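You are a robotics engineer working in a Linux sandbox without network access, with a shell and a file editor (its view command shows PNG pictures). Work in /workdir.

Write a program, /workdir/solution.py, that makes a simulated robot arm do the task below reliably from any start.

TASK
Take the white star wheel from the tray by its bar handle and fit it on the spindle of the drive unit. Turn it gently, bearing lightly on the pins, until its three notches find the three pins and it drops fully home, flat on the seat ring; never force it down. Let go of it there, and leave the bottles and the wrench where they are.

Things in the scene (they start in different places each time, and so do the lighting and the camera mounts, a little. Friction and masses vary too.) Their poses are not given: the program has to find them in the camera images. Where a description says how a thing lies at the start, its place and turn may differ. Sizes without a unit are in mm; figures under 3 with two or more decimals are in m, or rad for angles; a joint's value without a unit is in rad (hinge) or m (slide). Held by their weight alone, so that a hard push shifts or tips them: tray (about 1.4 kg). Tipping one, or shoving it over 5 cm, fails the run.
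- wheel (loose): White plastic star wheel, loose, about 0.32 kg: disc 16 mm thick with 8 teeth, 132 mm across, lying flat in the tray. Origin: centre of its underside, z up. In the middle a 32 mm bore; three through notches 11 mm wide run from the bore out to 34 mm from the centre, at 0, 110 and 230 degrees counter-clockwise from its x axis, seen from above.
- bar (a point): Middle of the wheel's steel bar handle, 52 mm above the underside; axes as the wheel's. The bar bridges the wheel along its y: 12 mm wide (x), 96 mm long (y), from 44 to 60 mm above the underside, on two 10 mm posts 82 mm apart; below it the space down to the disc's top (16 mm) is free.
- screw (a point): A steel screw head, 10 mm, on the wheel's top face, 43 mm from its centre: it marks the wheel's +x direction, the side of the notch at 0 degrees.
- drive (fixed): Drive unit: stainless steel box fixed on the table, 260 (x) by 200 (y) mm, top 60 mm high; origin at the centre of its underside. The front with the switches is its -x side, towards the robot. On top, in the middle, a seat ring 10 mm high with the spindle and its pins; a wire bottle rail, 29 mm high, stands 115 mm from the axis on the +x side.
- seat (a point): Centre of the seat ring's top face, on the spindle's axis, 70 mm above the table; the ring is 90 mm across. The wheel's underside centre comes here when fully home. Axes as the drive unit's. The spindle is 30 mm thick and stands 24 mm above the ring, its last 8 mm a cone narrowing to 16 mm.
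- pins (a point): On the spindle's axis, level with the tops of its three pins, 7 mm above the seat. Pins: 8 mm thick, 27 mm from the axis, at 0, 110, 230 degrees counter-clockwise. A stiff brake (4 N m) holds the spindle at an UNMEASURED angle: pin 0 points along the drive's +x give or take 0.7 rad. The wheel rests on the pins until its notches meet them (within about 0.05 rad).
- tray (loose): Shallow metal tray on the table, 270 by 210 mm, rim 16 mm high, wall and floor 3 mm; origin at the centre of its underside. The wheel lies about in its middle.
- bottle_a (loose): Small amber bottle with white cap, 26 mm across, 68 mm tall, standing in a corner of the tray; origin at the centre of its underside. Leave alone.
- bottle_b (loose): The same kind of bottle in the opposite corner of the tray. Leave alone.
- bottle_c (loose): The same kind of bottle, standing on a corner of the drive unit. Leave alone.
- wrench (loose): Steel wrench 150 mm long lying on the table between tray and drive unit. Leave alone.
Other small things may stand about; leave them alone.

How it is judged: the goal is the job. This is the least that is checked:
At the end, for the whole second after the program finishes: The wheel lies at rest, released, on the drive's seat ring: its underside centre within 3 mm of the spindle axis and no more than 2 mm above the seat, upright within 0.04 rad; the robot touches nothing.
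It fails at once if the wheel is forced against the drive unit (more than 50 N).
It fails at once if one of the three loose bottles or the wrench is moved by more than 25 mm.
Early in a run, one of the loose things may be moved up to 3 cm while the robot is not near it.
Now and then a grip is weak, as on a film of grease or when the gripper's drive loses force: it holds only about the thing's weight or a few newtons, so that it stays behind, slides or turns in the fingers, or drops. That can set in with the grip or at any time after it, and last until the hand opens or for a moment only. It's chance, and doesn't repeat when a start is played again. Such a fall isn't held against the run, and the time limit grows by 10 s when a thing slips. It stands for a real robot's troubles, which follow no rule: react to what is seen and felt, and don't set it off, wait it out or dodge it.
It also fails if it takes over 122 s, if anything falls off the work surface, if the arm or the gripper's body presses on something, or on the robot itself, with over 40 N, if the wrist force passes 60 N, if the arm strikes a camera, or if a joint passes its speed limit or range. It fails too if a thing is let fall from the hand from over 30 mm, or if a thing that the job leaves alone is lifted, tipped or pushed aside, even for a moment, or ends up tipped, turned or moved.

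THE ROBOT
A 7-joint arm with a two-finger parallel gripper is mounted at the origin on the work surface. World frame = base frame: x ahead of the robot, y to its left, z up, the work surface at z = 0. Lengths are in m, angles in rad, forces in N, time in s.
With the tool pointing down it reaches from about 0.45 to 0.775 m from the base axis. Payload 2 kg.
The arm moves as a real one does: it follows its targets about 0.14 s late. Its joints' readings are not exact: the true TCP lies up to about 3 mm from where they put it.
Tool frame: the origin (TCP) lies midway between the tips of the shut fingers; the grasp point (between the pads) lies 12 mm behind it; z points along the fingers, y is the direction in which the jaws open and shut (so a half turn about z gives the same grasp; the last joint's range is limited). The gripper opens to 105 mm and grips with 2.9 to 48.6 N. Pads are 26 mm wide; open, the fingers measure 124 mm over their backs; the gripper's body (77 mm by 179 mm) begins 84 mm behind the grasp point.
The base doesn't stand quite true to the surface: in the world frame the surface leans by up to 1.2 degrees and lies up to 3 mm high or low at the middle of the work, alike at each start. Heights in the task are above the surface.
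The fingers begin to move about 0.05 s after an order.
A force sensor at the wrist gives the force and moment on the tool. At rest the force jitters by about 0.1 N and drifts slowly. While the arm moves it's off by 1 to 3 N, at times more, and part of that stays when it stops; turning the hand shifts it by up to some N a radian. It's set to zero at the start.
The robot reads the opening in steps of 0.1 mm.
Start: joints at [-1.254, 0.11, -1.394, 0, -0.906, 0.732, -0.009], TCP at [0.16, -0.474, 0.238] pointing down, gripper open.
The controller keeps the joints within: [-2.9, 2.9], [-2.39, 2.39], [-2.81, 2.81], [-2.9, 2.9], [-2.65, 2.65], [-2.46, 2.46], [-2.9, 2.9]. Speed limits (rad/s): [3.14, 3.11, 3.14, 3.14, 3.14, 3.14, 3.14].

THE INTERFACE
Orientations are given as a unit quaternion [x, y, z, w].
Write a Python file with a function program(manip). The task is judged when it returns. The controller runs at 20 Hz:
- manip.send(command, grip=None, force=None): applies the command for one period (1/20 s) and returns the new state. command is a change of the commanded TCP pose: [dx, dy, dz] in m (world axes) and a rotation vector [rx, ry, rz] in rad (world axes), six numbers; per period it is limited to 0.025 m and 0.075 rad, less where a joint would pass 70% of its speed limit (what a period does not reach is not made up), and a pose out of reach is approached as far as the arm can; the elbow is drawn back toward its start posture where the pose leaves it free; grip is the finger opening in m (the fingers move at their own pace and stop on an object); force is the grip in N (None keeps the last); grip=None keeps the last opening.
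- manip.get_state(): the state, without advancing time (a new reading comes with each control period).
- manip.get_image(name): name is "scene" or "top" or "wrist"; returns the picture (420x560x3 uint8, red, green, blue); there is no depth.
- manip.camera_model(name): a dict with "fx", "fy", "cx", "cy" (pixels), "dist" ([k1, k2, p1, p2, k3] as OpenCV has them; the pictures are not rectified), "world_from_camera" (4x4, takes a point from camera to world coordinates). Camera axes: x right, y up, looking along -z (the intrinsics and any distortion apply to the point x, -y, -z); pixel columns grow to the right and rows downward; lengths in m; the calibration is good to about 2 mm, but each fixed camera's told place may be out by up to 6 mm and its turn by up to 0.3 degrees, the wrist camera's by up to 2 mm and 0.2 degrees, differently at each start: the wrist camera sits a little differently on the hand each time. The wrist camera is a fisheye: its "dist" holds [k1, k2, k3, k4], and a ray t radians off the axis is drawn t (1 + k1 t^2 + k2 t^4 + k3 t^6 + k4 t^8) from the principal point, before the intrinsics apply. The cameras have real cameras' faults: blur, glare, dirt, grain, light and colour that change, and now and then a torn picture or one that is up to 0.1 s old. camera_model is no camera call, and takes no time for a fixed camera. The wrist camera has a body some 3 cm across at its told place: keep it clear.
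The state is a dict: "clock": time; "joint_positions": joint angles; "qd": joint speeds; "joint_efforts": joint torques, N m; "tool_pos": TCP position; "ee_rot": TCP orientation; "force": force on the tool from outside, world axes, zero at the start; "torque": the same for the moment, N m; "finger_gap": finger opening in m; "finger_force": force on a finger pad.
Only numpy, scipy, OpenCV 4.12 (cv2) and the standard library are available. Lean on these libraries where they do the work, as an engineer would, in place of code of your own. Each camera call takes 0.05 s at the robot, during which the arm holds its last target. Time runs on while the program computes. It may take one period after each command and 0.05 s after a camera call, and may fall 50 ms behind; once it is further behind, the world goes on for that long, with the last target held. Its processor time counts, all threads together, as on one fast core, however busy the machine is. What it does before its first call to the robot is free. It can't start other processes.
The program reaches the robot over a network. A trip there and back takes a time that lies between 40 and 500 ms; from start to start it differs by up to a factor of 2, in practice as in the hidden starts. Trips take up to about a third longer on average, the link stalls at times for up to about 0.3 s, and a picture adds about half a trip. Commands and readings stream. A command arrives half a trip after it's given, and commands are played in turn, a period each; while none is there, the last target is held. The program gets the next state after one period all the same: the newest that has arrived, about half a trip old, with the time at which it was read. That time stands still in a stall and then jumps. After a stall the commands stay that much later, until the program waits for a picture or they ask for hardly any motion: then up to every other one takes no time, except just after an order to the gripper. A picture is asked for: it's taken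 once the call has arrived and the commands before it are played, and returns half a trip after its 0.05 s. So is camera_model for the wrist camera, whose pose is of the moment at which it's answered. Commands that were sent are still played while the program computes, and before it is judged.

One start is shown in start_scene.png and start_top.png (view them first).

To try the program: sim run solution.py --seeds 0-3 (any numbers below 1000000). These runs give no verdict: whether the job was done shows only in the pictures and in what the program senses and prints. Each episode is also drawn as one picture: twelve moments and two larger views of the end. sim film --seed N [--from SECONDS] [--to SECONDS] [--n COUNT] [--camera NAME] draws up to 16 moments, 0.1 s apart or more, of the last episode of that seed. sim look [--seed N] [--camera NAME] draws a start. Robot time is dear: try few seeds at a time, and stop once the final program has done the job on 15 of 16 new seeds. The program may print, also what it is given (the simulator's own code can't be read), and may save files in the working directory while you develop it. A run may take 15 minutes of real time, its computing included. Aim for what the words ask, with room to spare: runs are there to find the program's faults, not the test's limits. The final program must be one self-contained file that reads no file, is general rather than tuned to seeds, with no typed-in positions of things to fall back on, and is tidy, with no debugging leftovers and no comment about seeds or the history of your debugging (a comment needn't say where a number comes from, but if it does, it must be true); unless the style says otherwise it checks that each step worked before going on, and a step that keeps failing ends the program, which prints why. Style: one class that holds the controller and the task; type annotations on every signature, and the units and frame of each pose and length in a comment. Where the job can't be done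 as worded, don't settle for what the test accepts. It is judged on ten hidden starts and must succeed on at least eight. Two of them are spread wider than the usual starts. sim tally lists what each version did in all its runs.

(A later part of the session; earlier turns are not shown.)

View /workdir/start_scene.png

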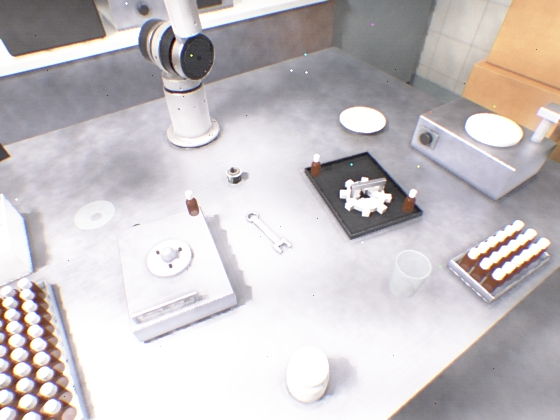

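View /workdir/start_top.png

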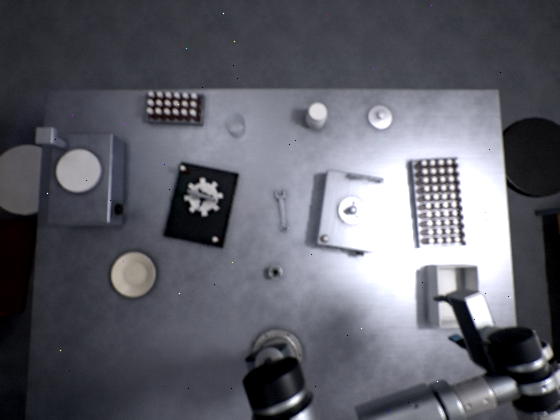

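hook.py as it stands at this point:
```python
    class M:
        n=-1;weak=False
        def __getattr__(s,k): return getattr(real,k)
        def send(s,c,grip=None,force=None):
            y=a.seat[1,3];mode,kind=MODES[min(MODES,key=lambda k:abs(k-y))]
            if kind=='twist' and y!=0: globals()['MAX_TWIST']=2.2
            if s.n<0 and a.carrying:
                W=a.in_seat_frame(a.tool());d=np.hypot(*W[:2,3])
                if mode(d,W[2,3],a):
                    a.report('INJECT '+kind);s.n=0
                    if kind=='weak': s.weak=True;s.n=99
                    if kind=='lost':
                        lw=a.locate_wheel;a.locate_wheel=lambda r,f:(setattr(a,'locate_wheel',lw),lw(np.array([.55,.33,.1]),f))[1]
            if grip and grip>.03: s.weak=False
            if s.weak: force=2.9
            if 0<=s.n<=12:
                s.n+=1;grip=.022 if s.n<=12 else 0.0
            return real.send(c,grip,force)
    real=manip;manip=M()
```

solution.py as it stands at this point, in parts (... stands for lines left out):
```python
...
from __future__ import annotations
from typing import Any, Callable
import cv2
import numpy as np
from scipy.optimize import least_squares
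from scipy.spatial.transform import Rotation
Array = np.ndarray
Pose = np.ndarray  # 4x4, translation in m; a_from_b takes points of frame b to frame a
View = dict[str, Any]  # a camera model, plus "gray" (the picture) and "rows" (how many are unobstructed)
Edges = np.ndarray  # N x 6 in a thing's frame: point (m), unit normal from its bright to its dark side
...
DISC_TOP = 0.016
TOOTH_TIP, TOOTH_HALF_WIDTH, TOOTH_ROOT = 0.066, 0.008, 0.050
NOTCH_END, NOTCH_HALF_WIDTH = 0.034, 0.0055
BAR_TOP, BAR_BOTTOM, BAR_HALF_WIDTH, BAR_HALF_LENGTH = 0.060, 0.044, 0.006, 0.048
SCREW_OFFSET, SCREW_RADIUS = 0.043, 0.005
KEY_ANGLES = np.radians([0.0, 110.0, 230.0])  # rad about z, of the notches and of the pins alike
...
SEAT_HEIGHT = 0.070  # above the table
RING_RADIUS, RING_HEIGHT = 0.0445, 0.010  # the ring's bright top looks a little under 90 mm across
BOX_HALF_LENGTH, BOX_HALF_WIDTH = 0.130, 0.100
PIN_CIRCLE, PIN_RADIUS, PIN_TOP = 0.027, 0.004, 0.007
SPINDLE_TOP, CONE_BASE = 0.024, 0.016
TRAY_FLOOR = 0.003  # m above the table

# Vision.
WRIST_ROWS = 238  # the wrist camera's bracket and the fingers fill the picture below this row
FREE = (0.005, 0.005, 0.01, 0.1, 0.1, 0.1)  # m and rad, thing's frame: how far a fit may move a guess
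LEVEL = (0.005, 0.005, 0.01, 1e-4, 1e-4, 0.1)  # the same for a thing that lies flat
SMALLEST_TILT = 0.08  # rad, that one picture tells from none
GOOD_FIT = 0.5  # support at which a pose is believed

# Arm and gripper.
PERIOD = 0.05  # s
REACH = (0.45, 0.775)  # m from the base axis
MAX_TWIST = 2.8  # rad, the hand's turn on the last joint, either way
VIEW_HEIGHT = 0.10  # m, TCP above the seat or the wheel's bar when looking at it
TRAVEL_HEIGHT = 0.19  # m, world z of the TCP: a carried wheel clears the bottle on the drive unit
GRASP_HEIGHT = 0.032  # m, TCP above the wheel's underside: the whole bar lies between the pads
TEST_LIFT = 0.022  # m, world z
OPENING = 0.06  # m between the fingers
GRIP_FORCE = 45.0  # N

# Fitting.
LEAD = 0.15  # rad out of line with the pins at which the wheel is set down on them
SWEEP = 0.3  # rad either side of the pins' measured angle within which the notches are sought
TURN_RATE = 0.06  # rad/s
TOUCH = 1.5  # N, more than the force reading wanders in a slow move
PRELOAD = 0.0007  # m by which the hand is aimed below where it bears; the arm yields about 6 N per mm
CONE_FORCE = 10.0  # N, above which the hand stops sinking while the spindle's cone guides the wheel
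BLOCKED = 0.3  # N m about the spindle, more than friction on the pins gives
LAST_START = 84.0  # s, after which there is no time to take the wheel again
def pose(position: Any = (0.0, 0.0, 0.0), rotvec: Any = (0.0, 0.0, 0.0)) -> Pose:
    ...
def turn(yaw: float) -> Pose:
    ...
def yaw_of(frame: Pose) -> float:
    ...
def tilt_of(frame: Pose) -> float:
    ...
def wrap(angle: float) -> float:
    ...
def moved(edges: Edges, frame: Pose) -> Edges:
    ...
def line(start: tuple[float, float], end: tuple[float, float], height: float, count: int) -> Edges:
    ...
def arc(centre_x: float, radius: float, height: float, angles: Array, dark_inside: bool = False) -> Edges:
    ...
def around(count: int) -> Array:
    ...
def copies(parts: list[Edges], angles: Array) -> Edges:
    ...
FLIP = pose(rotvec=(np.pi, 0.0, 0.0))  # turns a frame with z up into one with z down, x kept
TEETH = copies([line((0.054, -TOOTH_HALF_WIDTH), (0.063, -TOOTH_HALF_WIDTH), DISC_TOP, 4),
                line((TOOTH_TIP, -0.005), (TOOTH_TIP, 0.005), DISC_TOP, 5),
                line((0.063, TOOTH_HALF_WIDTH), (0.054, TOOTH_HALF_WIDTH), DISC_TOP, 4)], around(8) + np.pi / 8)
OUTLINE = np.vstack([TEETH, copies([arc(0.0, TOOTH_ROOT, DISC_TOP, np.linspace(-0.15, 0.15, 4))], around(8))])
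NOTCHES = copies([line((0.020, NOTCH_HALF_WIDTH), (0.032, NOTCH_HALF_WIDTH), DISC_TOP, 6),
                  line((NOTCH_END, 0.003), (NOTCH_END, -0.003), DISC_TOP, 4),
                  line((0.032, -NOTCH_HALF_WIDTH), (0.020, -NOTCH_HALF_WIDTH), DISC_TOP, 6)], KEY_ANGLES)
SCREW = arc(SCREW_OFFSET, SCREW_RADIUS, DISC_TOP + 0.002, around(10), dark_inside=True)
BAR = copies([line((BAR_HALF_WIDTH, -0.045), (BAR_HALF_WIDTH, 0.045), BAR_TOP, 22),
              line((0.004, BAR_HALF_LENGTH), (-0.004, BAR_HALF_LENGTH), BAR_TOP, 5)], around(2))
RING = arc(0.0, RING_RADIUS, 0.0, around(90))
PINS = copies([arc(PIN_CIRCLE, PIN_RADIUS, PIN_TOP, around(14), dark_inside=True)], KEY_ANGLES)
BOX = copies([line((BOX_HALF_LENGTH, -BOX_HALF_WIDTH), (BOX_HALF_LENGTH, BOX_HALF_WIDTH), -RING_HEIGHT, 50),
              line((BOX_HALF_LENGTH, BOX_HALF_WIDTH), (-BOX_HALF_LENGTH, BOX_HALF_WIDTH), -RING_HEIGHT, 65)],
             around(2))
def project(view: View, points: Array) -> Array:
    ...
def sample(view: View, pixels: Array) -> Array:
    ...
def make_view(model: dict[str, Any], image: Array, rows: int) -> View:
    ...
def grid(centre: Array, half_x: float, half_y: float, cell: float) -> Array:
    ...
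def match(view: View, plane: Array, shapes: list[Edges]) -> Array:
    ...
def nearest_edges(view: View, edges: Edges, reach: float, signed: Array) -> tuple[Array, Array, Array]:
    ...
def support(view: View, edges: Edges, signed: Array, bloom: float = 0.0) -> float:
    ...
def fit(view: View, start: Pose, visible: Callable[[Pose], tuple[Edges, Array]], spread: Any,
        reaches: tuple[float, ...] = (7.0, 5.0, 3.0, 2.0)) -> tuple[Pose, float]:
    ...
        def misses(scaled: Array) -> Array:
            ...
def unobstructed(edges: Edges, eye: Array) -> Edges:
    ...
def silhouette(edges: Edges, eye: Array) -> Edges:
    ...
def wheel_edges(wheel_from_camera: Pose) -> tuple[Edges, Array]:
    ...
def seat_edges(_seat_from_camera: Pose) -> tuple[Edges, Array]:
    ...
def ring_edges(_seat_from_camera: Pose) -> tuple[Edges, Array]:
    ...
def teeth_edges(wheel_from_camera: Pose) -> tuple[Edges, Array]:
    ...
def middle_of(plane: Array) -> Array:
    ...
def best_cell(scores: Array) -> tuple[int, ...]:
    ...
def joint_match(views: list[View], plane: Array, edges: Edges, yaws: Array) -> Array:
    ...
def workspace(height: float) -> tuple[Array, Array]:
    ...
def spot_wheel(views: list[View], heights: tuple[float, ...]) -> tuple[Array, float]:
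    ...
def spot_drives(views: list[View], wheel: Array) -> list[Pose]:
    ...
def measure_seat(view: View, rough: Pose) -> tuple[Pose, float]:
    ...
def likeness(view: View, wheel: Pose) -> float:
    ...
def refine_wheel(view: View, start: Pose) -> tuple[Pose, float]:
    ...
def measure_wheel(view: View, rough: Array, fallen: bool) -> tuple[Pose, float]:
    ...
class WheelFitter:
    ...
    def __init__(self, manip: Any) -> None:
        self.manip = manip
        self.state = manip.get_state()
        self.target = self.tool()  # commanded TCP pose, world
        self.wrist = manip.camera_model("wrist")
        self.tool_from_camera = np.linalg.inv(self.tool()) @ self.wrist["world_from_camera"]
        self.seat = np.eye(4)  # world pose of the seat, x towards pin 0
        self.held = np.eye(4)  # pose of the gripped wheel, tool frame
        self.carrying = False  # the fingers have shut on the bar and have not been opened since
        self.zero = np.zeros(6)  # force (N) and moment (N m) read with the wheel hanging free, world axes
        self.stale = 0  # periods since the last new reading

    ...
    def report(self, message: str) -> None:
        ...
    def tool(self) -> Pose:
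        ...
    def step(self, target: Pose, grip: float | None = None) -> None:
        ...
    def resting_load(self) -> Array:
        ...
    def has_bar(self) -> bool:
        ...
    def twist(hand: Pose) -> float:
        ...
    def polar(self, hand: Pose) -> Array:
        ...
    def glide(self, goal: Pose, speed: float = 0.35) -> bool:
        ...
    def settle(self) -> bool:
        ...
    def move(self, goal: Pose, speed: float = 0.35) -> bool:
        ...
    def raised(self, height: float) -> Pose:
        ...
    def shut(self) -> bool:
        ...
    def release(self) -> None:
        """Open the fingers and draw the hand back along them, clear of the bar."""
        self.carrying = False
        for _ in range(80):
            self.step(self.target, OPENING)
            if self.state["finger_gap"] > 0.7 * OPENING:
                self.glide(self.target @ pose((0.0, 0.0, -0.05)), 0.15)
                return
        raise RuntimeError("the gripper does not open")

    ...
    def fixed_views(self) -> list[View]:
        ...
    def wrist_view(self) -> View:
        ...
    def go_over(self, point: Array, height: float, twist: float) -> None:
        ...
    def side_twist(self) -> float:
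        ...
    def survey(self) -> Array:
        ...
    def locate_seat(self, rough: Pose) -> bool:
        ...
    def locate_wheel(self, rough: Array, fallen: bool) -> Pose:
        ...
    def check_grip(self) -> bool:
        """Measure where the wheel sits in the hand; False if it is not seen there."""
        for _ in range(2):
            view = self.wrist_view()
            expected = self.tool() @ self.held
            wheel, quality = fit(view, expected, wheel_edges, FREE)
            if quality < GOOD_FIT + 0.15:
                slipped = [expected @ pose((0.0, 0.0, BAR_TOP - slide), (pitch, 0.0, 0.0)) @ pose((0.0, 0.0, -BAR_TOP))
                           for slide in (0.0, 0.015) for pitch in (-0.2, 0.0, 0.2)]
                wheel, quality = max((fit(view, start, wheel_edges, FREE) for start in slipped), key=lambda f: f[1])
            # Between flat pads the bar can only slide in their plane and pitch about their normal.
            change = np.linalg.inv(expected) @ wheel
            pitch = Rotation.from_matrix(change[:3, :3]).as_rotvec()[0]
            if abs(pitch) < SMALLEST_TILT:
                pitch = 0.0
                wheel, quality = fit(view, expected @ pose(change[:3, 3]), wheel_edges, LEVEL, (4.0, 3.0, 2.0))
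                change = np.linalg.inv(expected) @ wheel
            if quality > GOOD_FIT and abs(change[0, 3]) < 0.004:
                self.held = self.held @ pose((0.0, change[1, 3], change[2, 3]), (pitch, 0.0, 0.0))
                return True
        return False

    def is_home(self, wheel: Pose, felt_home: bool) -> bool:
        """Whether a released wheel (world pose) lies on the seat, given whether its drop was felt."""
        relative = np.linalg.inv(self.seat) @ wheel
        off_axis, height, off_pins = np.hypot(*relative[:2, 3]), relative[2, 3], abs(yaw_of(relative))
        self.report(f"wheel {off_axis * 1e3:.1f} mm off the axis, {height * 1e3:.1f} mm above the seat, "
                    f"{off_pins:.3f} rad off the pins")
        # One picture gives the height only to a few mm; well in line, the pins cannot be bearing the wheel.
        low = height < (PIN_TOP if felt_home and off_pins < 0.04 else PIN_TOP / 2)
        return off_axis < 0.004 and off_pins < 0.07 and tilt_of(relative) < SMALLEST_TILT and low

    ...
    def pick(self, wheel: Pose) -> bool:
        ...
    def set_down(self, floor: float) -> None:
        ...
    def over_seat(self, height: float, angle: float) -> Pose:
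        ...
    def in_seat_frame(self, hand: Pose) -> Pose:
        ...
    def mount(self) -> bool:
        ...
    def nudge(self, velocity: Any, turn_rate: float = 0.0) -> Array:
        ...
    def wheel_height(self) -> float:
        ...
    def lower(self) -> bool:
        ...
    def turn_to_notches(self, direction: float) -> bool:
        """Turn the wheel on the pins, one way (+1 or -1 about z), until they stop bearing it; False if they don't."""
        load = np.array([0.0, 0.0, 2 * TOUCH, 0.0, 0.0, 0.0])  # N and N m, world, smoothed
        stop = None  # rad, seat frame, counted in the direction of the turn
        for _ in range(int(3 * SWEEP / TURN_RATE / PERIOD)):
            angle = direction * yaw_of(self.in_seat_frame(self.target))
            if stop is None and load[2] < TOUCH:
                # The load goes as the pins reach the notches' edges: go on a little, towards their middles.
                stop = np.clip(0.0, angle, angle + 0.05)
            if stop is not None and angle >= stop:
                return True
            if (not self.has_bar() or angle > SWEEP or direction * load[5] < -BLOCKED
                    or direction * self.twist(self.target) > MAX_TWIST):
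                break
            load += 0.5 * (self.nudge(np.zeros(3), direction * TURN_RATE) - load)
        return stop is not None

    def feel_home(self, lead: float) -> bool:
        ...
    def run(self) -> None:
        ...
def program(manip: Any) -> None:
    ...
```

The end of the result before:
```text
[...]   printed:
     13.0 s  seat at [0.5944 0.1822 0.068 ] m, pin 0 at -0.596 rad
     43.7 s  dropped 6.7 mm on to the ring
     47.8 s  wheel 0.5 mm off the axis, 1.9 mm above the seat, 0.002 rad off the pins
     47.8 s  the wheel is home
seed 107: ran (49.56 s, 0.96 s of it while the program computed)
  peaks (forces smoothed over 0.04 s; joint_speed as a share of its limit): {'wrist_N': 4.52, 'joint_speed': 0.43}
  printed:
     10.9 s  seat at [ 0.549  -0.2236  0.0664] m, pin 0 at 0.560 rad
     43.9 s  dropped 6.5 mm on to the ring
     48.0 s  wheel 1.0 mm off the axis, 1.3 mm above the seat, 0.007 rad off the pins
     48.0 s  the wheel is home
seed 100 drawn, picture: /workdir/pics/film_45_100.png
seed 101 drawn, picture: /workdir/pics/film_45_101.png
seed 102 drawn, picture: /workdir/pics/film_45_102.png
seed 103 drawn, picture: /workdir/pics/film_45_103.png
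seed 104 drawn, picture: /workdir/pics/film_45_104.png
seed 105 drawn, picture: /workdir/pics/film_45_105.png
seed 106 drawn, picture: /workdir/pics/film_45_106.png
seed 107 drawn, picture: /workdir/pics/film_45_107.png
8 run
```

```bash
cd /workdir; sim film --seed 105 --from 17 --to 24 --n 16 --camera wrist
```

```text
picture: /workdir/pics/part_0_105.png
```

View /workdir/pics/part_0_105.png

View /workdir/pics/film_45_105.png

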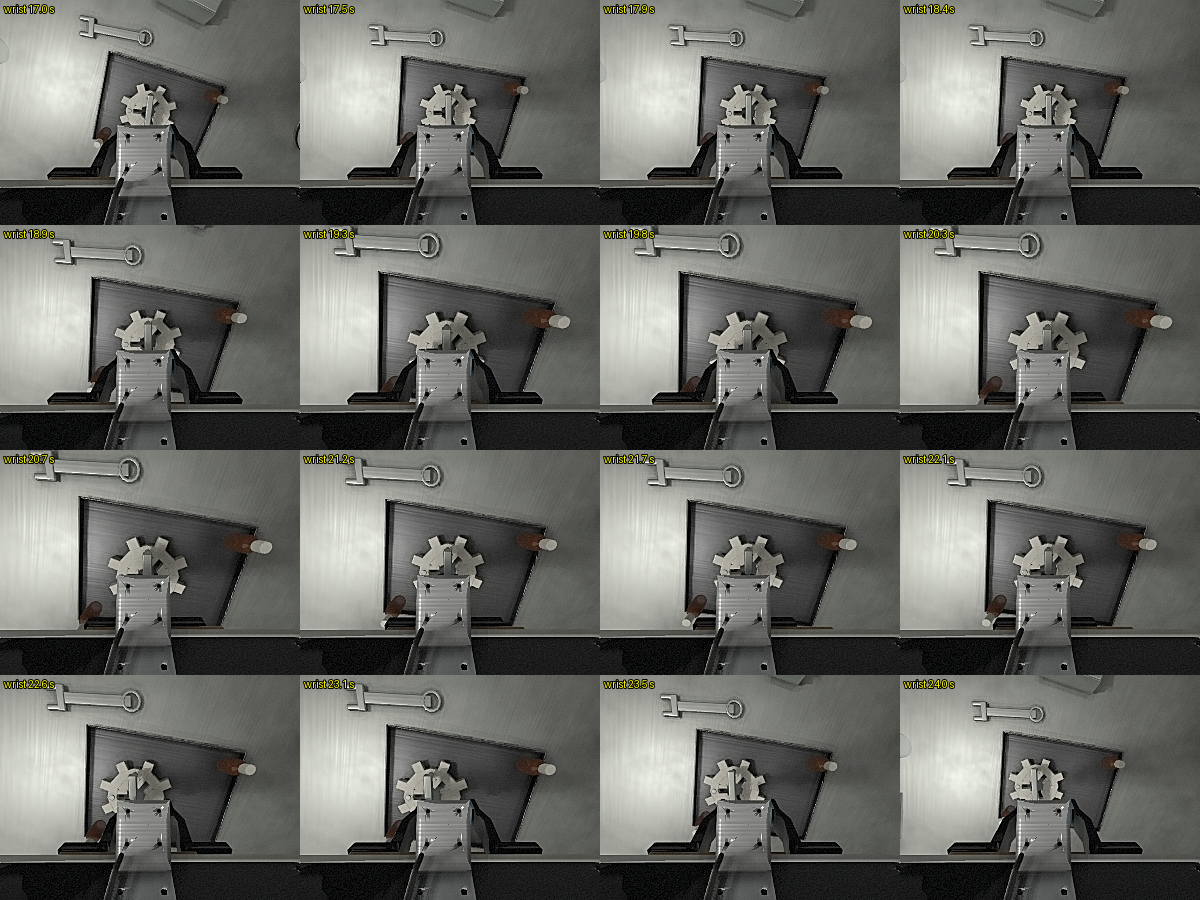

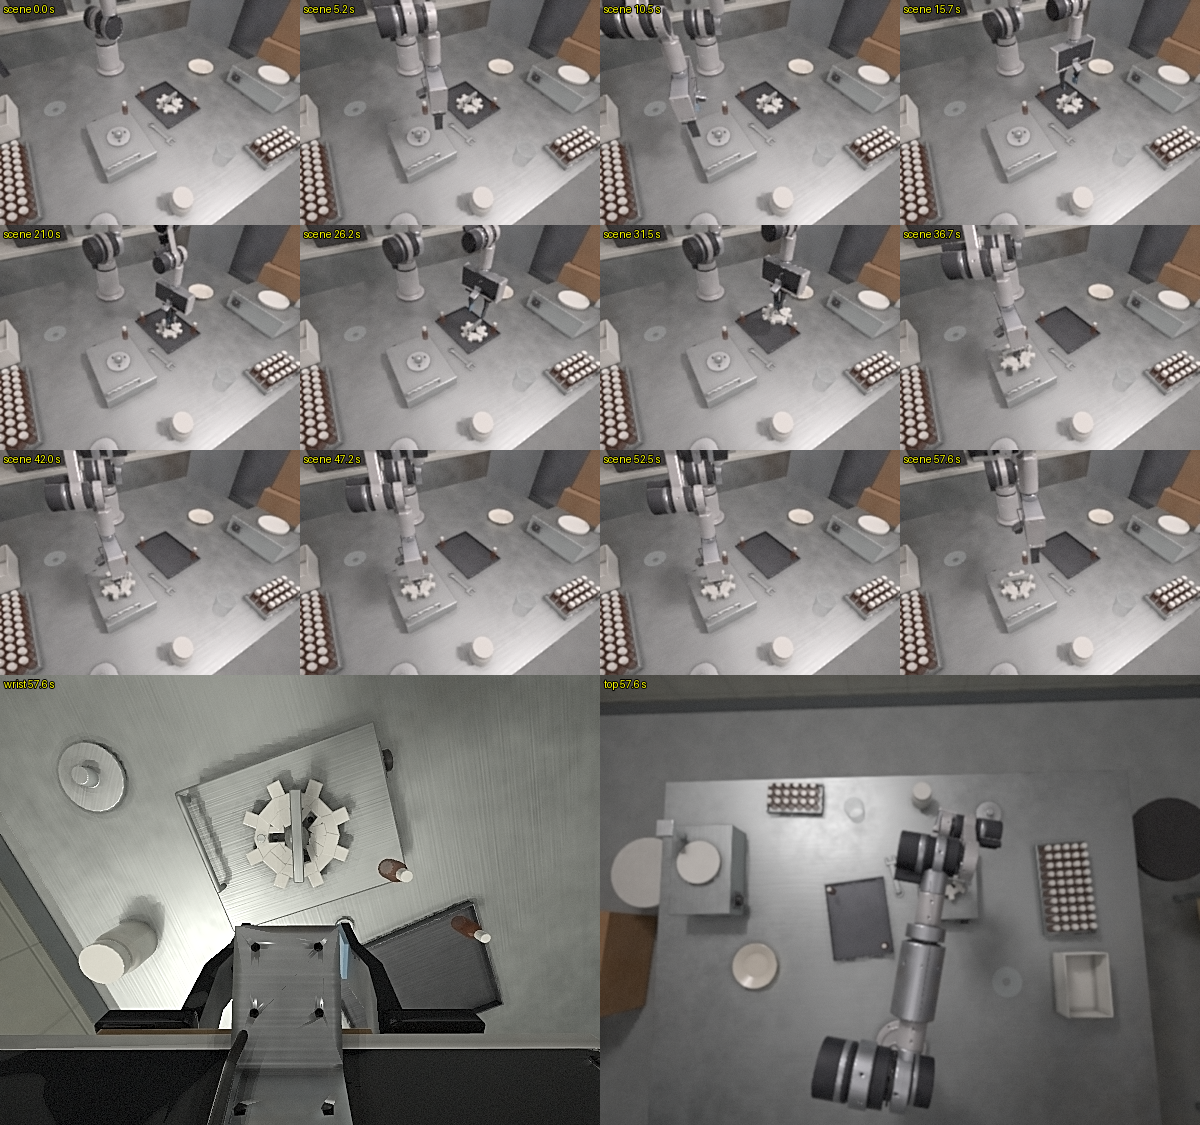

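```bash
cd /workdir; python3 - <<'E'
def sub(s,a,b):
    assert s.count(a)==1,a
    return s.replace(a,b)
s=open('vis.py').read()
s=sub(s,"TEST_LIFT = 0.022  # m, world z","TEST_LIFT = 0.014  # m, world z: the bar of a wheel that stays behind is still between the pads")
open('vis.py','w').write(s)
s=open('task.py').read()
s=sub(s,'''        self.carrying = False
        for _ in range(80):''','''        self.carrying = False
        if self.state["finger_gap"] < BAR_HALF_WIDTH:  # shut tips may rest on the bar and would drag it
            self.glide(self.target @ pose((0.0, 0.0, -0.015)), 0.1)
        for _ in range(80):''')
s=sub(s,"angle + 0.05)","angle + 0.06)")
s=sub(s,"off_pins < 0.04 else","off_pins < 0.045 else")
open('task.py','w').write(s)
s=open('hook.py').read()
s=sub(s,"            if s.weak: force=2.9\n","            if s.weak and kind=='weak': force=2.9\n            if s.weak and kind=='loose': grip=.0125;a.state['finger_force']=45\n")
s=sub(s,"if kind=='weak': s.weak=True","if kind in('weak','loose'): s.weak=True")
open('hook.py','w').write(s)
E
cat vis.py task.py > solution.py; . ./mk.sh; mk '{-.2375:(lambda d,z,a:True,"loose"),.2557:(lambda d,z,a:d<.01 and z<.026,"loose")}'; sim run run_inj.py --seeds 6-7
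```

```text
seed 6: ran (55.71 s, 1.03 s of it while the program computed)
  peaks (forces smoothed over 0.04 s; joint_speed as a share of its limit): {'wrist_N': 14.58, 'joint_speed': 0.42}
  printed:
      5.0 s   seat [ 0.5349 -0.2375  0.0684] -0.557 (drive -0.09) q=0.94
      9.8 s   seat [ 0.5319 -0.2375  0.0686] -0.559 (drive -0.09) q=0.93
      9.8 s  seat at [ 0.5334 -0.2375  0.0685] m, pin 0 at -0.558 rad
     13.4 s   wheel [0.5694 0.2958 0.0038] 0.591 tilt 0.00 q=0.88 like=1.65 opp=0.31 False
     17.2 s  INJECT loose
     18.5 s  grip True [  0.       1.1558 -13.3544] 0.00 F=0.3
     18.5 s  the grip did not hold
     24.2 s   wheel [0.5695 0.2959 0.0041] 0.587 tilt 0.00 q=0.88 like=1.65 opp=0.33 False
     24.2 s  wheel 534.7 mm off the axis, -64.4 mm above the seat, 1.145 rad off the pins
     29.2 s  grip True [0.     1.1608 0.0079] 0.00 F=45.0
     34.2 s  grip True [ 0.      0.203  -5.1116] 0.08 F=45.0
     51.1 s  dropped 5.1 mm on to the ring
     51.1 s  feel 15.9s peakFz 17.7 lat 3.5 Mz 0.13 end [ 0.3219 -0.3995  3.0387] 0.003 twist 1.43
     54.2 s   wheel [ 0.5324 -0.239   0.0693] -0.551 tilt 0.00 q=0.84 like=1.57 opp=0.29 False
     54.2 s  wheel 1.7 mm off the axis, 0.7 mm above the seat, 0.007 rad off the pins
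     54.2 s  the wheel is home
    /workdir/data/r_0.5334_-0.2375.pkl
seed 7: ran (51.23 s, 1.01 s of it while the program computed)
  peaks (forces smoothed over 0.04 s; joint_speed as a share of its limit): {'wrist_N': 7.43, 'joint_speed': 0.43}
  printed:
      7.3 s   seat [0.5032 0.2579 0.0665] -0.198 (drive -0.18) q=0.94
     12.2 s   seat [0.5    0.2538 0.0666] -0.200 (drive -0.18) q=0.94
     12.2 s  seat at [0.5016 0.2558 0.0666] m, pin 0 at -0.199 rad
     15.1 s   wheel [ 0.4792 -0.1728  0.0016] -1.152 tilt 0.00 q=0.89 like=1.76 opp=0.77 False
     21.1 s  grip True [-0.     -0.2784 -2.6557] 0.00 F=45.0
     25.5 s  grip True [-0.     -0.5304 -0.7866] 0.00 F=45.0
     28.0 s  INJECT loose
     45.7 s  no drop was felt
     45.7 s  feel 19.2s peakFz 9.7 lat 4.4 Mz 0.56 end [ 0.0724 -0.2967 14.855 ] -0.088 twist 0.78
     49.7 s   wheel [0.5023 0.2548 0.0673] -0.247 tilt 0.00 q=0.84 like=1.56 opp=0.75 False
     49.7 s  wheel 1.2 mm off the axis, 0.7 mm above the seat, 0.048 rad off the pins
     49.7 s  the wheel is home
    /workdir/data/r_0.5016_0.2558.pkl
seed 6 drawn, picture: /workdir/pics/film_47_6.png
seed 7 drawn, picture: /workdir/pics/film_47_7.png
2 run
```

```bash
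cd /workdir; python3 - <<'E'
s=open('vis.py').read()
s=s.replace("GOOD_FIT = 0.5 ","SMALLEST_PITCH = 0.15  # rad, the same for the wheel in the hand, of which only half is in view\nGOOD_FIT = 0.5 ")
open('vis.py','w').write(s)
s=open('task.py').read()
s=s.replace("abs(pitch) < SMALLEST_TILT","abs(pitch) < SMALLEST_PITCH")
open('task.py','w').write(s)
E
cat vis.py task.py > solution.py; cat solution.py
```

```text
"""Fit the star wheel on the drive unit's spindle.

The fixed cameras find the wheel and the drive unit roughly; the wrist camera then fits their known
edges. The wheel is lowered on to the pins a little out of line, turned under a light load until it
drops, released, and looked at once more. If a grip fails, the wheel is found and taken again.

Lengths are in m, angles in rad, forces in N. "World" is the robot's base frame.
"""
from __future__ import annotations

from typing import Any, Callable

import cv2
import numpy as np
from scipy.optimize import least_squares
from scipy.spatial.transform import Rotation

Array = np.ndarray
Pose = np.ndarray  # 4x4, translation in m; a_from_b takes points of frame b to frame a
View = dict[str, Any]  # a camera model, plus "gray" (the picture) and "rows" (how many are unobstructed)
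Edges = np.ndarray  # N x 6 in a thing's frame: point (m), unit normal from its bright to its dark side

# Wheel, m, in its own frame (origin at the centre of its underside).
DISC_TOP = 0.016
TOOTH_TIP, TOOTH_HALF_WIDTH, TOOTH_ROOT = 0.066, 0.008, 0.050
NOTCH_END, NOTCH_HALF_WIDTH = 0.034, 0.0055
BAR_TOP, BAR_BOTTOM, BAR_HALF_WIDTH, BAR_HALF_LENGTH = 0.060, 0.044, 0.006, 0.048
SCREW_OFFSET, SCREW_RADIUS = 0.043, 0.005
KEY_ANGLES = np.radians([0.0, 110.0, 230.0])  # rad about z, of the notches and of the pins alike

# Drive unit, m, in the seat frame (origin at the centre of the ring's top face, x towards pin 0).
SEAT_HEIGHT = 0.070  # above the table
RING_RADIUS, RING_HEIGHT = 0.0445, 0.010  # the ring's bright top looks a little under 90 mm across
BOX_HALF_LENGTH, BOX_HALF_WIDTH = 0.130, 0.100
PIN_CIRCLE, PIN_RADIUS, PIN_TOP = 0.027, 0.004, 0.007
SPINDLE_TOP, CONE_BASE = 0.024, 0.016
TRAY_FLOOR = 0.003  # m above the table

# Vision.
WRIST_ROWS = 238  # the wrist camera's bracket and the fingers fill the picture below this row
FREE = (0.005, 0.005, 0.01, 0.1, 0.1, 0.1)  # m and rad, thing's frame: how far a fit may move a guess
LEVEL = (0.005, 0.005, 0.01, 1e-4, 1e-4, 0.1)  # the same for a thing that lies flat
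SMALLEST_TILT = 0.08  # rad, that one picture tells from none
SMALLEST_PITCH = 0.15  # rad, the same for the wheel in the hand, of which only half is in view
GOOD_FIT = 0.5  # support at which a pose is believed

# Arm and gripper.
PERIOD = 0.05  # s
REACH = (0.45, 0.775)  # m from the base axis
MAX_TWIST = 2.8  # rad, the hand's turn on the last joint, either way
VIEW_HEIGHT = 0.10  # m, TCP above the seat or the wheel's bar when looking at it
TRAVEL_HEIGHT = 0.19  # m, world z of the TCP: a carried wheel clears the bottle on the drive unit
GRASP_HEIGHT = 0.032  # m, TCP above the wheel's underside: the whole bar lies between the pads
TEST_LIFT = 0.014  # m, world z: the bar of a wheel that stays behind is still between the pads
OPENING = 0.06  # m between the fingers
GRIP_FORCE = 45.0  # N

# Fitting.
LEAD = 0.15  # rad out of line with the pins at which the wheel is set down on them
SWEEP = 0.3  # rad either side of the pins' measured angle within which the notches are sought
TURN_RATE = 0.06  # rad/s
TOUCH = 1.5  # N, more than the force reading wanders in a slow move
PRELOAD = 0.0007  # m by which the hand is aimed below where it bears; the arm yields about 6 N per mm
CONE_FORCE = 10.0  # N, above which the hand stops sinking while the spindle's cone guides the wheel
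BLOCKED = 0.3  # N m about the spindle, more than friction on the pins gives
LAST_START = 84.0  # s, after which there is no time to take the wheel again


def pose(position: Any = (0.0, 0.0, 0.0), rotvec: Any = (0.0, 0.0, 0.0)) -> Pose:
    """Pose from a position (m) and a rotation vector (rad), both in the parent frame."""
    result = np.eye(4)
    result[:3, :3] = cv2.Rodrigues(np.asarray(rotvec, float))[0]
    result[:3, 3] = position
    return result


def turn(yaw: float) -> Pose:
    """Rotation by yaw (rad) about z."""
    return pose(rotvec=(0.0, 0.0, yaw))


def yaw_of(frame: Pose) -> float:
    """Heading (rad) of a frame's x axis in its parent frame."""
    return float(np.arctan2(frame[1, 0], frame[0, 0]))


def tilt_of(frame: Pose) -> float:
    """Angle (rad) between a frame's z axis and its parent's."""
    return float(np.arccos(np.clip(frame[2, 2], -1.0, 1.0)))


def wrap(angle: float) -> float:
    """The same angle (rad) within -pi..pi."""
    return (angle + np.pi) % (2 * np.pi) - np.pi


def moved(edges: Edges, frame: Pose) -> Edges:
    """Edges given in a frame, expressed in its parent frame."""
    return np.hstack([edges[:, :3] @ frame[:3, :3].T + frame[:3, 3], edges[:, 3:] @ frame[:3, :3].T])


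def line(start: tuple[float, float], end: tuple[float, float], height: float, count: int) -> Edges:
    """A level straight edge (m, thing's frame) with its dark side on the right."""
    points = np.linspace(start, end, count)
    along = (points[-1] - points[0]) / np.linalg.norm(points[-1] - points[0])
    return np.column_stack([points, np.tile([height, along[1], -along[0], 0.0], (count, 1))])


def arc(centre_x: float, radius: float, height: float, angles: Array, dark_inside: bool = False) -> Edges:
    """A level circular edge (m, thing's frame) about a point on the x axis, at the given angles (rad)."""
    radial = np.column_stack([np.cos(angles), np.sin(angles), np.zeros_like(angles)])
    return np.hstack([radius * radial + [centre_x, 0.0, height], -radial if dark_inside else radial])


def around(count: int) -> Array:
    """Angles (rad) spread evenly over a full turn."""
    return np.arange(count) * 2 * np.pi / count


def copies(parts: list[Edges], angles: Array) -> Edges:
    """The parts repeated at the given angles (rad) about z."""
    return np.vstack([moved(np.vstack(parts), turn(angle)) for angle in angles])


FLIP = pose(rotvec=(np.pi, 0.0, 0.0))  # turns a frame with z up into one with z down, x kept

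TEETH = copies([line((0.054, -TOOTH_HALF_WIDTH), (0.063, -TOOTH_HALF_WIDTH), DISC_TOP, 4),
                line((TOOTH_TIP, -0.005), (TOOTH_TIP, 0.005), DISC_TOP, 5),
                line((0.063, TOOTH_HALF_WIDTH), (0.054, TOOTH_HALF_WIDTH), DISC_TOP, 4)], around(8) + np.pi / 8)
OUTLINE = np.vstack([TEETH, copies([arc(0.0, TOOTH_ROOT, DISC_TOP, np.linspace(-0.15, 0.15, 4))], around(8))])
NOTCHES = copies([line((0.020, NOTCH_HALF_WIDTH), (0.032, NOTCH_HALF_WIDTH), DISC_TOP, 6),
                  line((NOTCH_END, 0.003), (NOTCH_END, -0.003), DISC_TOP, 4),
                  line((0.032, -NOTCH_HALF_WIDTH), (0.020, -NOTCH_HALF_WIDTH), DISC_TOP, 6)], KEY_ANGLES)
SCREW = arc(SCREW_OFFSET, SCREW_RADIUS, DISC_TOP + 0.002, around(10), dark_inside=True)
BAR = copies([line((BAR_HALF_WIDTH, -0.045), (BAR_HALF_WIDTH, 0.045), BAR_TOP, 22),
              line((0.004, BAR_HALF_LENGTH), (-0.004, BAR_HALF_LENGTH), BAR_TOP, 5)], around(2))
RING = arc(0.0, RING_RADIUS, 0.0, around(90))
PINS = copies([arc(PIN_CIRCLE, PIN_RADIUS, PIN_TOP, around(14), dark_inside=True)], KEY_ANGLES)
BOX = copies([line((BOX_HALF_LENGTH, -BOX_HALF_WIDTH), (BOX_HALF_LENGTH, BOX_HALF_WIDTH), -RING_HEIGHT, 50),
              line((BOX_HALF_LENGTH, BOX_HALF_WIDTH), (-BOX_HALF_LENGTH, BOX_HALF_WIDTH), -RING_HEIGHT, 65)],
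             around(2))


def project(view: View, points: Array) -> Array:
    """Pixels (column, row) at which world points (m, last axis) are drawn."""
    camera = view["world_from_camera"]
    x, y, z = np.moveaxis((points - camera[:3, 3]) @ camera[:3, :3] * [1.0, -1.0, -1.0], -1, 0)
    if len(view["dist"]) == 4:
        off_axis = np.maximum(np.hypot(x, y), 1e-9)
        angle = np.arctan2(off_axis, z)
        scale = angle * np.polyval([*view["dist"][::-1], 1.0], angle**2) / off_axis
        u, v = x * scale, y * scale
    else:
        k1, k2, p1, p2, k3 = view["dist"]
        x, y = x / z, y / z
        r2 = np.minimum(x * x + y * y, 1.5)  # the polynomial folds back far outside the picture
        scale = np.polyval([k3, k2, k1, 1.0], r2)
        u = x * scale + 2 * p1 * x * y + p2 * (r2 + 2 * x * x)
        v = y * scale + 2 * p2 * x * y + p1 * (r2 + 2 * y * y)
    return np.stack([view["fx"] * u + view["cx"], view["fy"] * v + view["cy"]], -1)


def sample(view: View, pixels: Array) -> Array:
    """Log brightness at a grid of pixels; NaN where the camera has no clear view."""
    return cv2.remap(view["gray"][:view["rows"]], pixels.astype(np.float32), None, cv2.INTER_LINEAR,
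                     borderValue=float("nan"))


def make_view(model: dict[str, Any], image: Array, rows: int) -> View:
    """A picture freed of hot pixels, as log brightness, with its camera model."""
    gray = cv2.medianBlur(cv2.cvtColor(image, cv2.COLOR_RGB2GRAY), 3).astype(np.float32)
    return {**model, "gray": cv2.GaussianBlur(np.log(gray + 12.0), (0, 0), 0.6), "rows": rows}


def grid(centre: Array, half_x: float, half_y: float, cell: float) -> Array:
    """Level grid of world points (m) about a centre; its first axis runs along x, its second along y."""
    x, y = np.meshgrid(np.arange(-half_x, half_x, cell), np.arange(-half_y, half_y, cell), indexing="ij")
    return np.stack([x, y, np.zeros_like(x)], -1) + centre


def match(view: View, plane: Array, shapes: list[Edges]) -> Array:
    """For each shape, how well it lies on the picture's edges when shifted to each point of a grid.

    The shapes are given in the world frame, placed at the middle of the grid.
    """
    cell = plane[1, 0, 0] - plane[0, 0, 0]  # m
    middle = middle_of(plane)  # m, world
    eye = view["world_from_camera"][:3, 3]  # m, world
    flat = cv2.GaussianBlur(sample(view, project(view, plane)), (0, 0), 0.9)
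    gx, gy = (np.nan_to_num(g) for g in np.gradient(flat))
    strength = gx * gx + gy * gy
    strength += max(4 * np.median(strength), 0.004**2)
    # Doubling the gradient's angle makes an edge count alike whichever side of it is brighter.
    field = [(gx * gx - gy * gy) / strength, 2 * gx * gy / strength]
    scores = []
    for shape in shapes:
        rays = shape[:, :3] - eye
        on_plane = eye + rays * (middle[2] - eye[2]) / rays[:, 2:]
        cells = np.rint((on_plane - middle)[:, :2] / cell).astype(int)
        reach = np.abs(cells).max()
        doubled = 2 * np.arctan2(shape[:, 4], shape[:, 3])
        score = 0.0
        for channel, weights in zip(field, (np.cos(doubled), np.sin(doubled))):
            kernel = np.zeros((2 * reach + 1, 2 * reach + 1), np.float32)
            np.add.at(kernel, tuple((cells + reach).T), weights / len(shape))
            score = score + cv2.filter2D(channel, -1, kernel, borderType=cv2.BORDER_CONSTANT)
        scores.append(score)
    return np.array(scores)


def nearest_edges(view: View, edges: Edges, reach: float, signed: Array) -> tuple[Array, Array, Array]:
    """Look up to reach (px) across each world edge point for the edge in the picture.

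    Returns the pixels found, their normals towards the dark side, and weights 0..1 (NaN: out of view).
    Edges marked as signed count only with their dark side where it is expected.
    """
    pixels = project(view, edges[:, :3])
    normals = project(view, edges[:, :3] + 0.001 * edges[:, 3:]) - pixels
    normals /= np.linalg.norm(normals, axis=1, keepdims=True)
    steps = np.arange(-reach - 1.0, reach + 1.01, 0.5)  # px
    across = pixels[:, None] + steps[:, None] * normals[:, None]
    sideways = normals[:, None, ::-1] * [1.0, -1.0]
    profile = sum(sample(view, across + side * sideways) for side in (-1.0, 0.0, 1.0)) / 3
    hidden = np.isnan(profile).any(axis=1)
    # Edges are placed on linear brightness: the logarithm would pull them towards their dark side.
    profile = np.exp(np.nan_to_num(profile))
    slope = (profile[:, :-2] - profile[:, 2:]) / profile.mean(axis=1, keepdims=True)
    darkening = np.sign(slope)
    slope = np.where(signed[:, None], np.maximum(slope, 0.0), np.abs(slope))
    peaks = (slope[:, 1:-1] >= slope[:, :-2]) & (slope[:, 1:-1] > slope[:, 2:])
    merit = peaks * slope[:, 1:-1] * np.exp(-0.5 * (steps[2:-2] / reach) ** 2)
    best, rows = merit.argmax(axis=1), np.arange(len(edges))
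    before, peak, after = (slope[rows, best + k] for k in range(3))
    offset = steps[best + 2] + 0.25 * np.clip((after - before) / np.maximum(2 * peak - before - after, 1e-9), -1, 1)
    weights = (merit[rows, best] > 0) * peak**2 / (peak**2 + 0.015**2)
    return (pixels + offset[:, None] * normals, normals * darkening[rows, best + 1, None],
            np.where(hidden, np.nan, weights))


def support(view: View, edges: Edges, signed: Array, bloom: float = 0.0) -> float:
    """Share (0..1) of the world edge points in view that have an edge in the picture within about a pixel.

    bloom (px) is how far the picture's bright areas spread over its dark ones.
    """
    found, normals, weights = nearest_edges(view, edges, 2.5, signed)
    miss = ((project(view, edges[:, :3]) - found) * normals).sum(axis=1) + bloom  # px
    return float(np.nansum(weights * np.exp(-0.5 * miss**2)) / max(np.isfinite(weights).sum(), len(edges) / 4, 1))


def fit(view: View, start: Pose, visible: Callable[[Pose], tuple[Edges, Array]], spread: Any,
        reaches: tuple[float, ...] = (7.0, 5.0, 3.0, 2.0)) -> tuple[Pose, float]:
    """Refine a thing's world pose on the edges of a picture; returns the pose and its support.

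    visible gives the thing's edges, and which are signed, for the camera's pose in the thing's frame.
    spread is how far the pose may plausibly be from start: x, y, z (m) and turns (rad), thing's frame.
    """
    spread = np.asarray(spread, float)
    change = np.zeros(7)  # the six pose changes in units of spread, and how far bright areas bloom (px)
    current = start
    for reach in reaches:
        edges, signed = visible(np.linalg.inv(current) @ view["world_from_camera"])
        found, normals, weights = nearest_edges(view, moved(edges, current), reach, signed)
        weights = np.nan_to_num(weights)

        def misses(scaled: Array) -> Array:
            points = moved(edges, start @ pose(*np.split(scaled[:6] * spread, 2)))[:, :3]
            across = ((project(view, points) - found) * normals).sum(axis=1) + scaled[6]
            return np.r_[weights * across, 0.5 * scaled]

        change = least_squares(misses, change, loss="soft_l1", f_scale=reach / 6, max_nfev=6).x
        current = start @ pose(*np.split(change[:6] * spread, 2))
    edges, signed = visible(np.linalg.inv(current) @ view["world_from_camera"])
    return current, support(view, moved(edges, current), signed, change[6])


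def unobstructed(edges: Edges, eye: Array) -> Edges:
    """Those of the disc's edges that the bar does not hide from an eye (m, wheel frame)."""
    rays = eye - edges[:, :3]
    low, high = (edges[:, :3] + rays * (z - edges[:, 2:3]) / rays[:, 2:] for z in (BAR_BOTTOM, BAR_TOP))
    margin = 0.002  # m
    return edges[(np.minimum(low[:, 0], high[:, 0]) > BAR_HALF_WIDTH + margin)
                 | (np.maximum(low[:, 0], high[:, 0]) < -BAR_HALF_WIDTH - margin)
                 | (np.minimum(abs(low[:, 1]), abs(high[:, 1])) > BAR_HALF_LENGTH + margin)]
< truncated lines 284-565 >
...orld point (m), with the TCP at a world height (m) and a twist (rad)."""
        heading = np.arctan2(point[1], point[0]) + np.pi + twist
        goal = pose((point[0], point[1], height)) @ turn(heading) @ pose((0.068, 0.0, 0.0)) @ FLIP
        radius = np.hypot(*goal[:2, 3])
        goal[:2, 3] *= np.clip(radius, REACH[0] + 0.01, REACH[1] - 0.02) / radius
        if self.target[2, 3] < height - 0.02:
            self.glide(self.raised(height - 0.02))
        self.move(goal)

    def side_twist(self) -> float:
        """The nearer of the two twists (rad) that put the camera beside the hand, where it costs no reach."""
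        return float(np.copysign(np.pi / 2, self.twist(self.target)))

    def survey(self) -> Array:
        """Find the seat and its pins; returns the wheel's rough position (m, world)."""
        for _ in range(3):
            views = self.fixed_views()
            wheel, score = spot_wheel(views, (TRAY_FLOOR,))
            if score > 0.3 and any(self.locate_seat(rough) for rough in spot_drives(views, wheel)):
                return wheel
        raise RuntimeError("the wheel and the drive unit's seat were not both found")

    def locate_seat(self, rough: Pose) -> bool:
        """Measure the seat near a rough world pose with the hand turned both ways.

        The wrist camera's mounting error shifts the two results oppositely, so their mean is free of it
        and their difference corrects the mounting.
        """
        seats = []
        first = self.side_twist()
        for twist in (first, -first):
            self.go_over(rough[:3, 3], SEAT_HEIGHT + VIEW_HEIGHT, twist)
            for _ in range(3):
                seat, quality = measure_seat(self.wrist_view(), rough)
                if quality > GOOD_FIT:
                    break
            else:
                return False
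            seats.append(seat)
        between = np.linalg.inv(seats[1]) @ seats[0]
        if np.hypot(*between[:2, 3]) > 0.014 or abs(yaw_of(between)) > 0.06:
            return False
        self.seat = seats[1] @ pose(between[:3, 3] / 2) @ turn(yaw_of(between) / 2)
        self.tool_from_camera[:2, 3] += (self.tool()[:3, :3].T @ (self.seat - seats[1])[:3, 3])[:2]
        self.report(f"seat at {self.seat[:3, 3].round(4)} m, pin 0 at {yaw_of(self.seat):.3f} rad")
        return True

    def locate_wheel(self, rough: Array, fallen: bool) -> Pose:
        """World pose of the wheel, last known near a world position (m); fallen if it left the hand there."""
        for attempt in range(4):
            if attempt == 2:
                self.glide(self.raised(0.25))
                self.move(turn(np.copysign(0.7, -rough[1])) @ self.target)  # out of the fixed cameras' way
                rough, _ = spot_wheel(self.fixed_views(), (TRAY_FLOOR, 0.035, SEAT_HEIGHT))
            height = 0.25 if fallen else rough[2] + BAR_TOP + VIEW_HEIGHT
            twist = self.side_twist()
            self.go_over(rough, height, -twist if attempt % 2 and fallen else twist)
            wheel, quality = measure_wheel(self.wrist_view(), rough, fallen)
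            if fallen and quality > GOOD_FIT / 2:
                self.go_over(wheel[:3, 3], max(wheel[2, 3] + BAR_TOP + VIEW_HEIGHT, TRAVEL_HEIGHT), self.side_twist())
                wheel, quality = measure_wheel(self.wrist_view(), wheel[:3, 3], fallen)
            if quality > GOOD_FIT:
                return wheel
            fallen = fallen or attempt > 0
        raise RuntimeError("the wheel was not found lying with its bar upwards")

    def check_grip(self) -> bool:
        """Measure where the wheel sits in the hand; False if it is not seen there."""
        for _ in range(2):
            view = self.wrist_view()
            expected = self.tool() @ self.held
            wheel, quality = fit(view, expected, wheel_edges, FREE)
            if quality < GOOD_FIT + 0.15:
                slipped = [expected @ pose((0.0, 0.0, BAR_TOP - slide), (pitch, 0.0, 0.0)) @ pose((0.0, 0.0, -BAR_TOP))
                           for slide in (0.0, 0.015) for pitch in (-0.2, 0.0, 0.2)]
                wheel, quality = max((fit(view, start, wheel_edges, FREE) for start in slipped), key=lambda f: f[1])
            # Between flat pads the bar can only slide in their plane and pitch about their normal.
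            change = np.linalg.inv(expected) @ wheel
            pitch = Rotation.from_matrix(change[:3, :3]).as_rotvec()[0]
            if abs(pitch) < SMALLEST_PITCH:
                pitch = 0.0
                wheel, quality = fit(view, expected @ pose(change[:3, 3]), wheel_edges, LEVEL, (4.0, 3.0, 2.0))
                change = np.linalg.inv(expected) @ wheel
            if quality > GOOD_FIT and abs(change[0, 3]) < 0.004:
                self.held = self.held @ pose((0.0, change[1, 3], change[2, 3]), (pitch, 0.0, 0.0))
                return True
        return False

    def is_home(self, wheel: Pose, felt_home: bool) -> bool:
        """Whether a released wheel (world pose) lies on the seat, given whether its drop was felt."""
        relative = np.linalg.inv(self.seat) @ wheel
        off_axis, height, off_pins = np.hypot(*relative[:2, 3]), relative[2, 3], abs(yaw_of(relative))
        self.report(f"wheel {off_axis * 1e3:.1f} mm off the axis, {height * 1e3:.1f} mm above the seat, "
                    f"{off_pins:.3f} rad off the pins")
        # One picture gives the height only to a few mm; well in line, the pins cannot be bearing the wheel.
        low = height < (PIN_TOP if felt_home and off_pins < 0.045 else PIN_TOP / 2)
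        return off_axis < 0.004 and off_pins < 0.07 and tilt_of(relative) < SMALLEST_TILT and low

    # ---- Handling ----

    def pick(self, wheel: Pose) -> bool:
        """Take the wheel (world pose) by its bar and lift it a little; otherwise leave it lying, hand open."""
        if tilt_of(wheel) > 0.75:
            raise RuntimeError("the wheel lies too steeply to be taken by its bar")
        grasps = [turn(side * np.pi / 2) @ pose((0.0, 0.0, GRASP_HEIGHT)) @ FLIP for side in (-1, 1)]  # wheel frame
        grasps = [grasp for grasp in grasps if abs(self.twist(wheel @ grasp)) < MAX_TWIST]
        grasp = min(grasps, key=lambda g: max(abs(self.twist(wheel @ g)), abs(self.twist(self.seat @ g)) + 0.1))
        self.step(self.target, OPENING)
        above = wheel @ pose((0.0, 0.0, 0.09)) @ grasp
        self.move(above)
        seen, quality = refine_wheel(self.wrist_view(), wheel)
        if quality < GOOD_FIT:
            seen, quality = refine_wheel(self.wrist_view(), wheel)
        if quality < GOOD_FIT or np.linalg.norm((seen - wheel)[:3, 3]) > 0.012:
            self.report("the wheel is not where it was seen")
            return False
        self.move(seen @ grasp, 0.15)
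        self.held = np.linalg.inv(grasp)
        floor = self.target[2, 3]  # m, world z of the TCP with the wheel at rest
        lifted = self.shut() and self.move(pose((0.0, 0.0, TEST_LIFT)) @ self.target, 0.08) and self.check_grip()
        slide = np.linalg.norm((grasp @ self.held)[:3, 3])  # m
        if not lifted or slide > 0.0075 or self.state["finger_force"] < GRIP_FORCE / 2:
            self.report("the grip did not hold")
        elif abs(self.twist(self.seat @ grasp)) > MAX_TWIST - 0.1:
            self.report("turning the wheel where it lies, to grip it the other way round")
            self.move(self.target @ turn(1.0))
        else:
            return True
        self.set_down(floor)
        self.release()
        return False

    def set_down(self, floor: float) -> None:
        """Lower the hand until the wheel rests on something, at most to a world height (m) of the TCP."""
        if not self.has_bar():
            return
        self.zero = self.resting_load()
        while self.target[2, 3] > floor and self.has_bar():
            if self.nudge((0.0, 0.0, -0.006))[2] > 2 * TOUCH:
                return

    def over_seat(self, height: float, angle: float) -> Pose:
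        """World TCP pose that holds the wheel on the axis, at a height (m) and angle (rad) in the seat frame."""
        return self.seat @ pose((0.0, 0.0, height)) @ turn(angle) @ np.linalg.inv(self.held)

    def in_seat_frame(self, hand: Pose) -> Pose:
        """Pose of the held wheel in the seat frame, for a TCP pose (world)."""
        return np.linalg.inv(self.seat) @ hand @ self.held

    def mount(self) -> bool:
        """Carry the wheel to the spindle and work it down; True if it was felt to drop home.

        Afterwards the wheel is on the spindle or has left the hand, so the fingers may be opened.
        """
        lead = -np.copysign(LEAD, self.twist(self.over_seat(0.0, 0.0)))  # away from the last joint's limit
        if np.hypot(*self.in_seat_frame(self.target)[:2, 3]) > 0.01:
            arrival = self.over_seat(0.0, lead)
            arrival[2, 3] = TRAVEL_HEIGHT
            if not (self.glide(self.raised(TRAVEL_HEIGHT), 0.25) and self.glide(arrival)):
                return False
        for _ in range(3):
            if not self.move(self.over_seat(SPINDLE_TOP + 0.028, lead), 0.15):
                return False
            if not self.check_grip() and self.has_bar():
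                self.report("the wheel is not seen clearly in the hand; going by feel")
            elif not self.move(self.over_seat(SPINDLE_TOP + 0.005, lead), 0.06):
                return False
            if self.feel_home(lead):
                return True
            if not self.has_bar() or self.wheel_height() < CONE_BASE:
                return False
        raise RuntimeError("the wheel does not go over the spindle")

    def nudge(self, velocity: Any, turn_rate: float = 0.0) -> Array:
        """Move the held wheel for one period: velocity (m/s, world), turn_rate (rad/s) about its own centre.

        Nothing moves while the link stalls. Returns the load on the wheel: force (N) and moment (N m), world.
        """
        duration = PERIOD if self.stale < 2 else 0.0
        centre = (self.target @ self.held)[:3, 3]  # m, world
        self.step(pose(centre + np.multiply(velocity, duration)) @ turn(turn_rate * duration) @ pose(-centre)
                  @ self.target)
        return np.r_[self.state["force"], self.state["torque"]] - self.zero

    def wheel_height(self) -> float:
        """Measured height (m) of the held wheel over the seat."""
        return float(self.in_seat_frame(self.tool())[2, 3])

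    def lower(self) -> bool:
        """Lower the wheel over the spindle, yielding sideways to it, until it bears on the pins or the ring."""
        load = np.zeros(6)  # N and N m, world, smoothed
        stuck = 0.0  # s spent held up above the pins
        for _ in range(int(16.0 / PERIOD)):
            stuck += PERIOD if load[2] > CONE_FORCE else 0.0
            if not self.has_bar() or self.wheel_height() < -0.006 or stuck > 3.0:
                return False
            side_force = np.linalg.norm(load[:2])  # N
            sideways = load[:2] / max(side_force, 1e-6) * np.clip(0.0005 * (side_force - 3.0), 0.0, 0.003)  # m/s
            if self.wheel_height() < CONE_BASE and load[2] > TOUCH + 0.5 * side_force:
                # The commands under way would press harder: take them back, leaving only a light preload.
                self.step(pose((0.0, 0.0, self.tool()[2, 3] - PRELOAD - self.target[2, 3])) @ self.target)
                self.resting_load()
                load = self.resting_load() - self.zero
                if load[2] > TOUCH:
                    return True
            fast = self.in_seat_frame(self.target)[2, 3] > 2 * PIN_TOP and load[2] < TOUCH
            speed = 0.005 if fast else 0.0015 if load[2] < CONE_FORCE else 0.0  # m/s
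            load += 0.6 * (self.nudge([*sideways, -speed]) - load)
        return False

    def turn_to_notches(self, direction: float) -> bool:
        """Turn the wheel on the pins, one way (+1 or -1 about z), until they stop bearing it; False if they don't."""
        load = np.array([0.0, 0.0, 2 * TOUCH, 0.0, 0.0, 0.0])  # N and N m, world, smoothed
        stop = None  # rad, seat frame, counted in the direction of the turn
        for _ in range(int(3 * SWEEP / TURN_RATE / PERIOD)):
            angle = direction * yaw_of(self.in_seat_frame(self.target))
            if stop is None and load[2] < TOUCH:
                # The load goes as the pins reach the notches' edges: go on a little, towards their middles.
                stop = np.clip(0.0, angle, angle + 0.06)
            if stop is not None and angle >= stop:
                return True
            if (not self.has_bar() or angle > SWEEP or direction * load[5] < -BLOCKED
                    or direction * self.twist(self.target) > MAX_TWIST):
                break
            load += 0.5 * (self.nudge(np.zeros(3), direction * TURN_RATE) - load)
        return stop is not None

    def feel_home(self, lead: float) -> bool:
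        """Set the wheel on the pins, lead (rad) out of line, and turn it; True once it has dropped on to the ring."""
        self.zero = self.resting_load()
        if not self.lower():
            return False
        on_pins = self.wheel_height()
        direction, reversals = -np.sign(lead), 0
        deadline = self.state["clock"] + 25.0  # s
        while reversals < 2 and self.state["clock"] < deadline:
            if not self.turn_to_notches(direction):
                direction, reversals = -direction, reversals + 1
            elif not self.lower():
                break
            elif self.wheel_height() < on_pins - 0.55 * PIN_TOP:
                self.report(f"dropped {(on_pins - self.wheel_height()) * 1e3:.1f} mm on to the ring")
                return True
        self.report("no drop was felt")
        return False

    def run(self) -> None:
        """Do the job, taking the wheel afresh for as long as it is not seen to lie home."""
        wheel = self.locate_wheel(self.survey(), fallen=False)
        for _ in range(6):
            if self.state["clock"] > LAST_START:
                raise RuntimeError("there is no time left for another try")
            felt_home = False
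            fallen = tilt_of(wheel) > SMALLEST_TILT
            rough = wheel[:3, 3]  # m, world
            if self.pick(wheel):
                felt_home = self.mount()
                rough = (self.tool() @ self.held)[:3, 3]
                fallen = not self.has_bar()
                if fallen:
                    self.report("the wheel has slipped from the hand")
                else:
                    rough = self.seat[:3, 3]
                self.release()
            wheel = self.locate_wheel(rough, fallen)
            if self.is_home(wheel, felt_home):
                self.report("the wheel is home")
                return
        raise RuntimeError("the wheel is not home after six tries")


def program(manip: Any) -> None:
    """Entry point."""
    try:
        WheelFitter(manip).run()
    except RuntimeError as reason:
        print(f"Stopped: {reason}")
```

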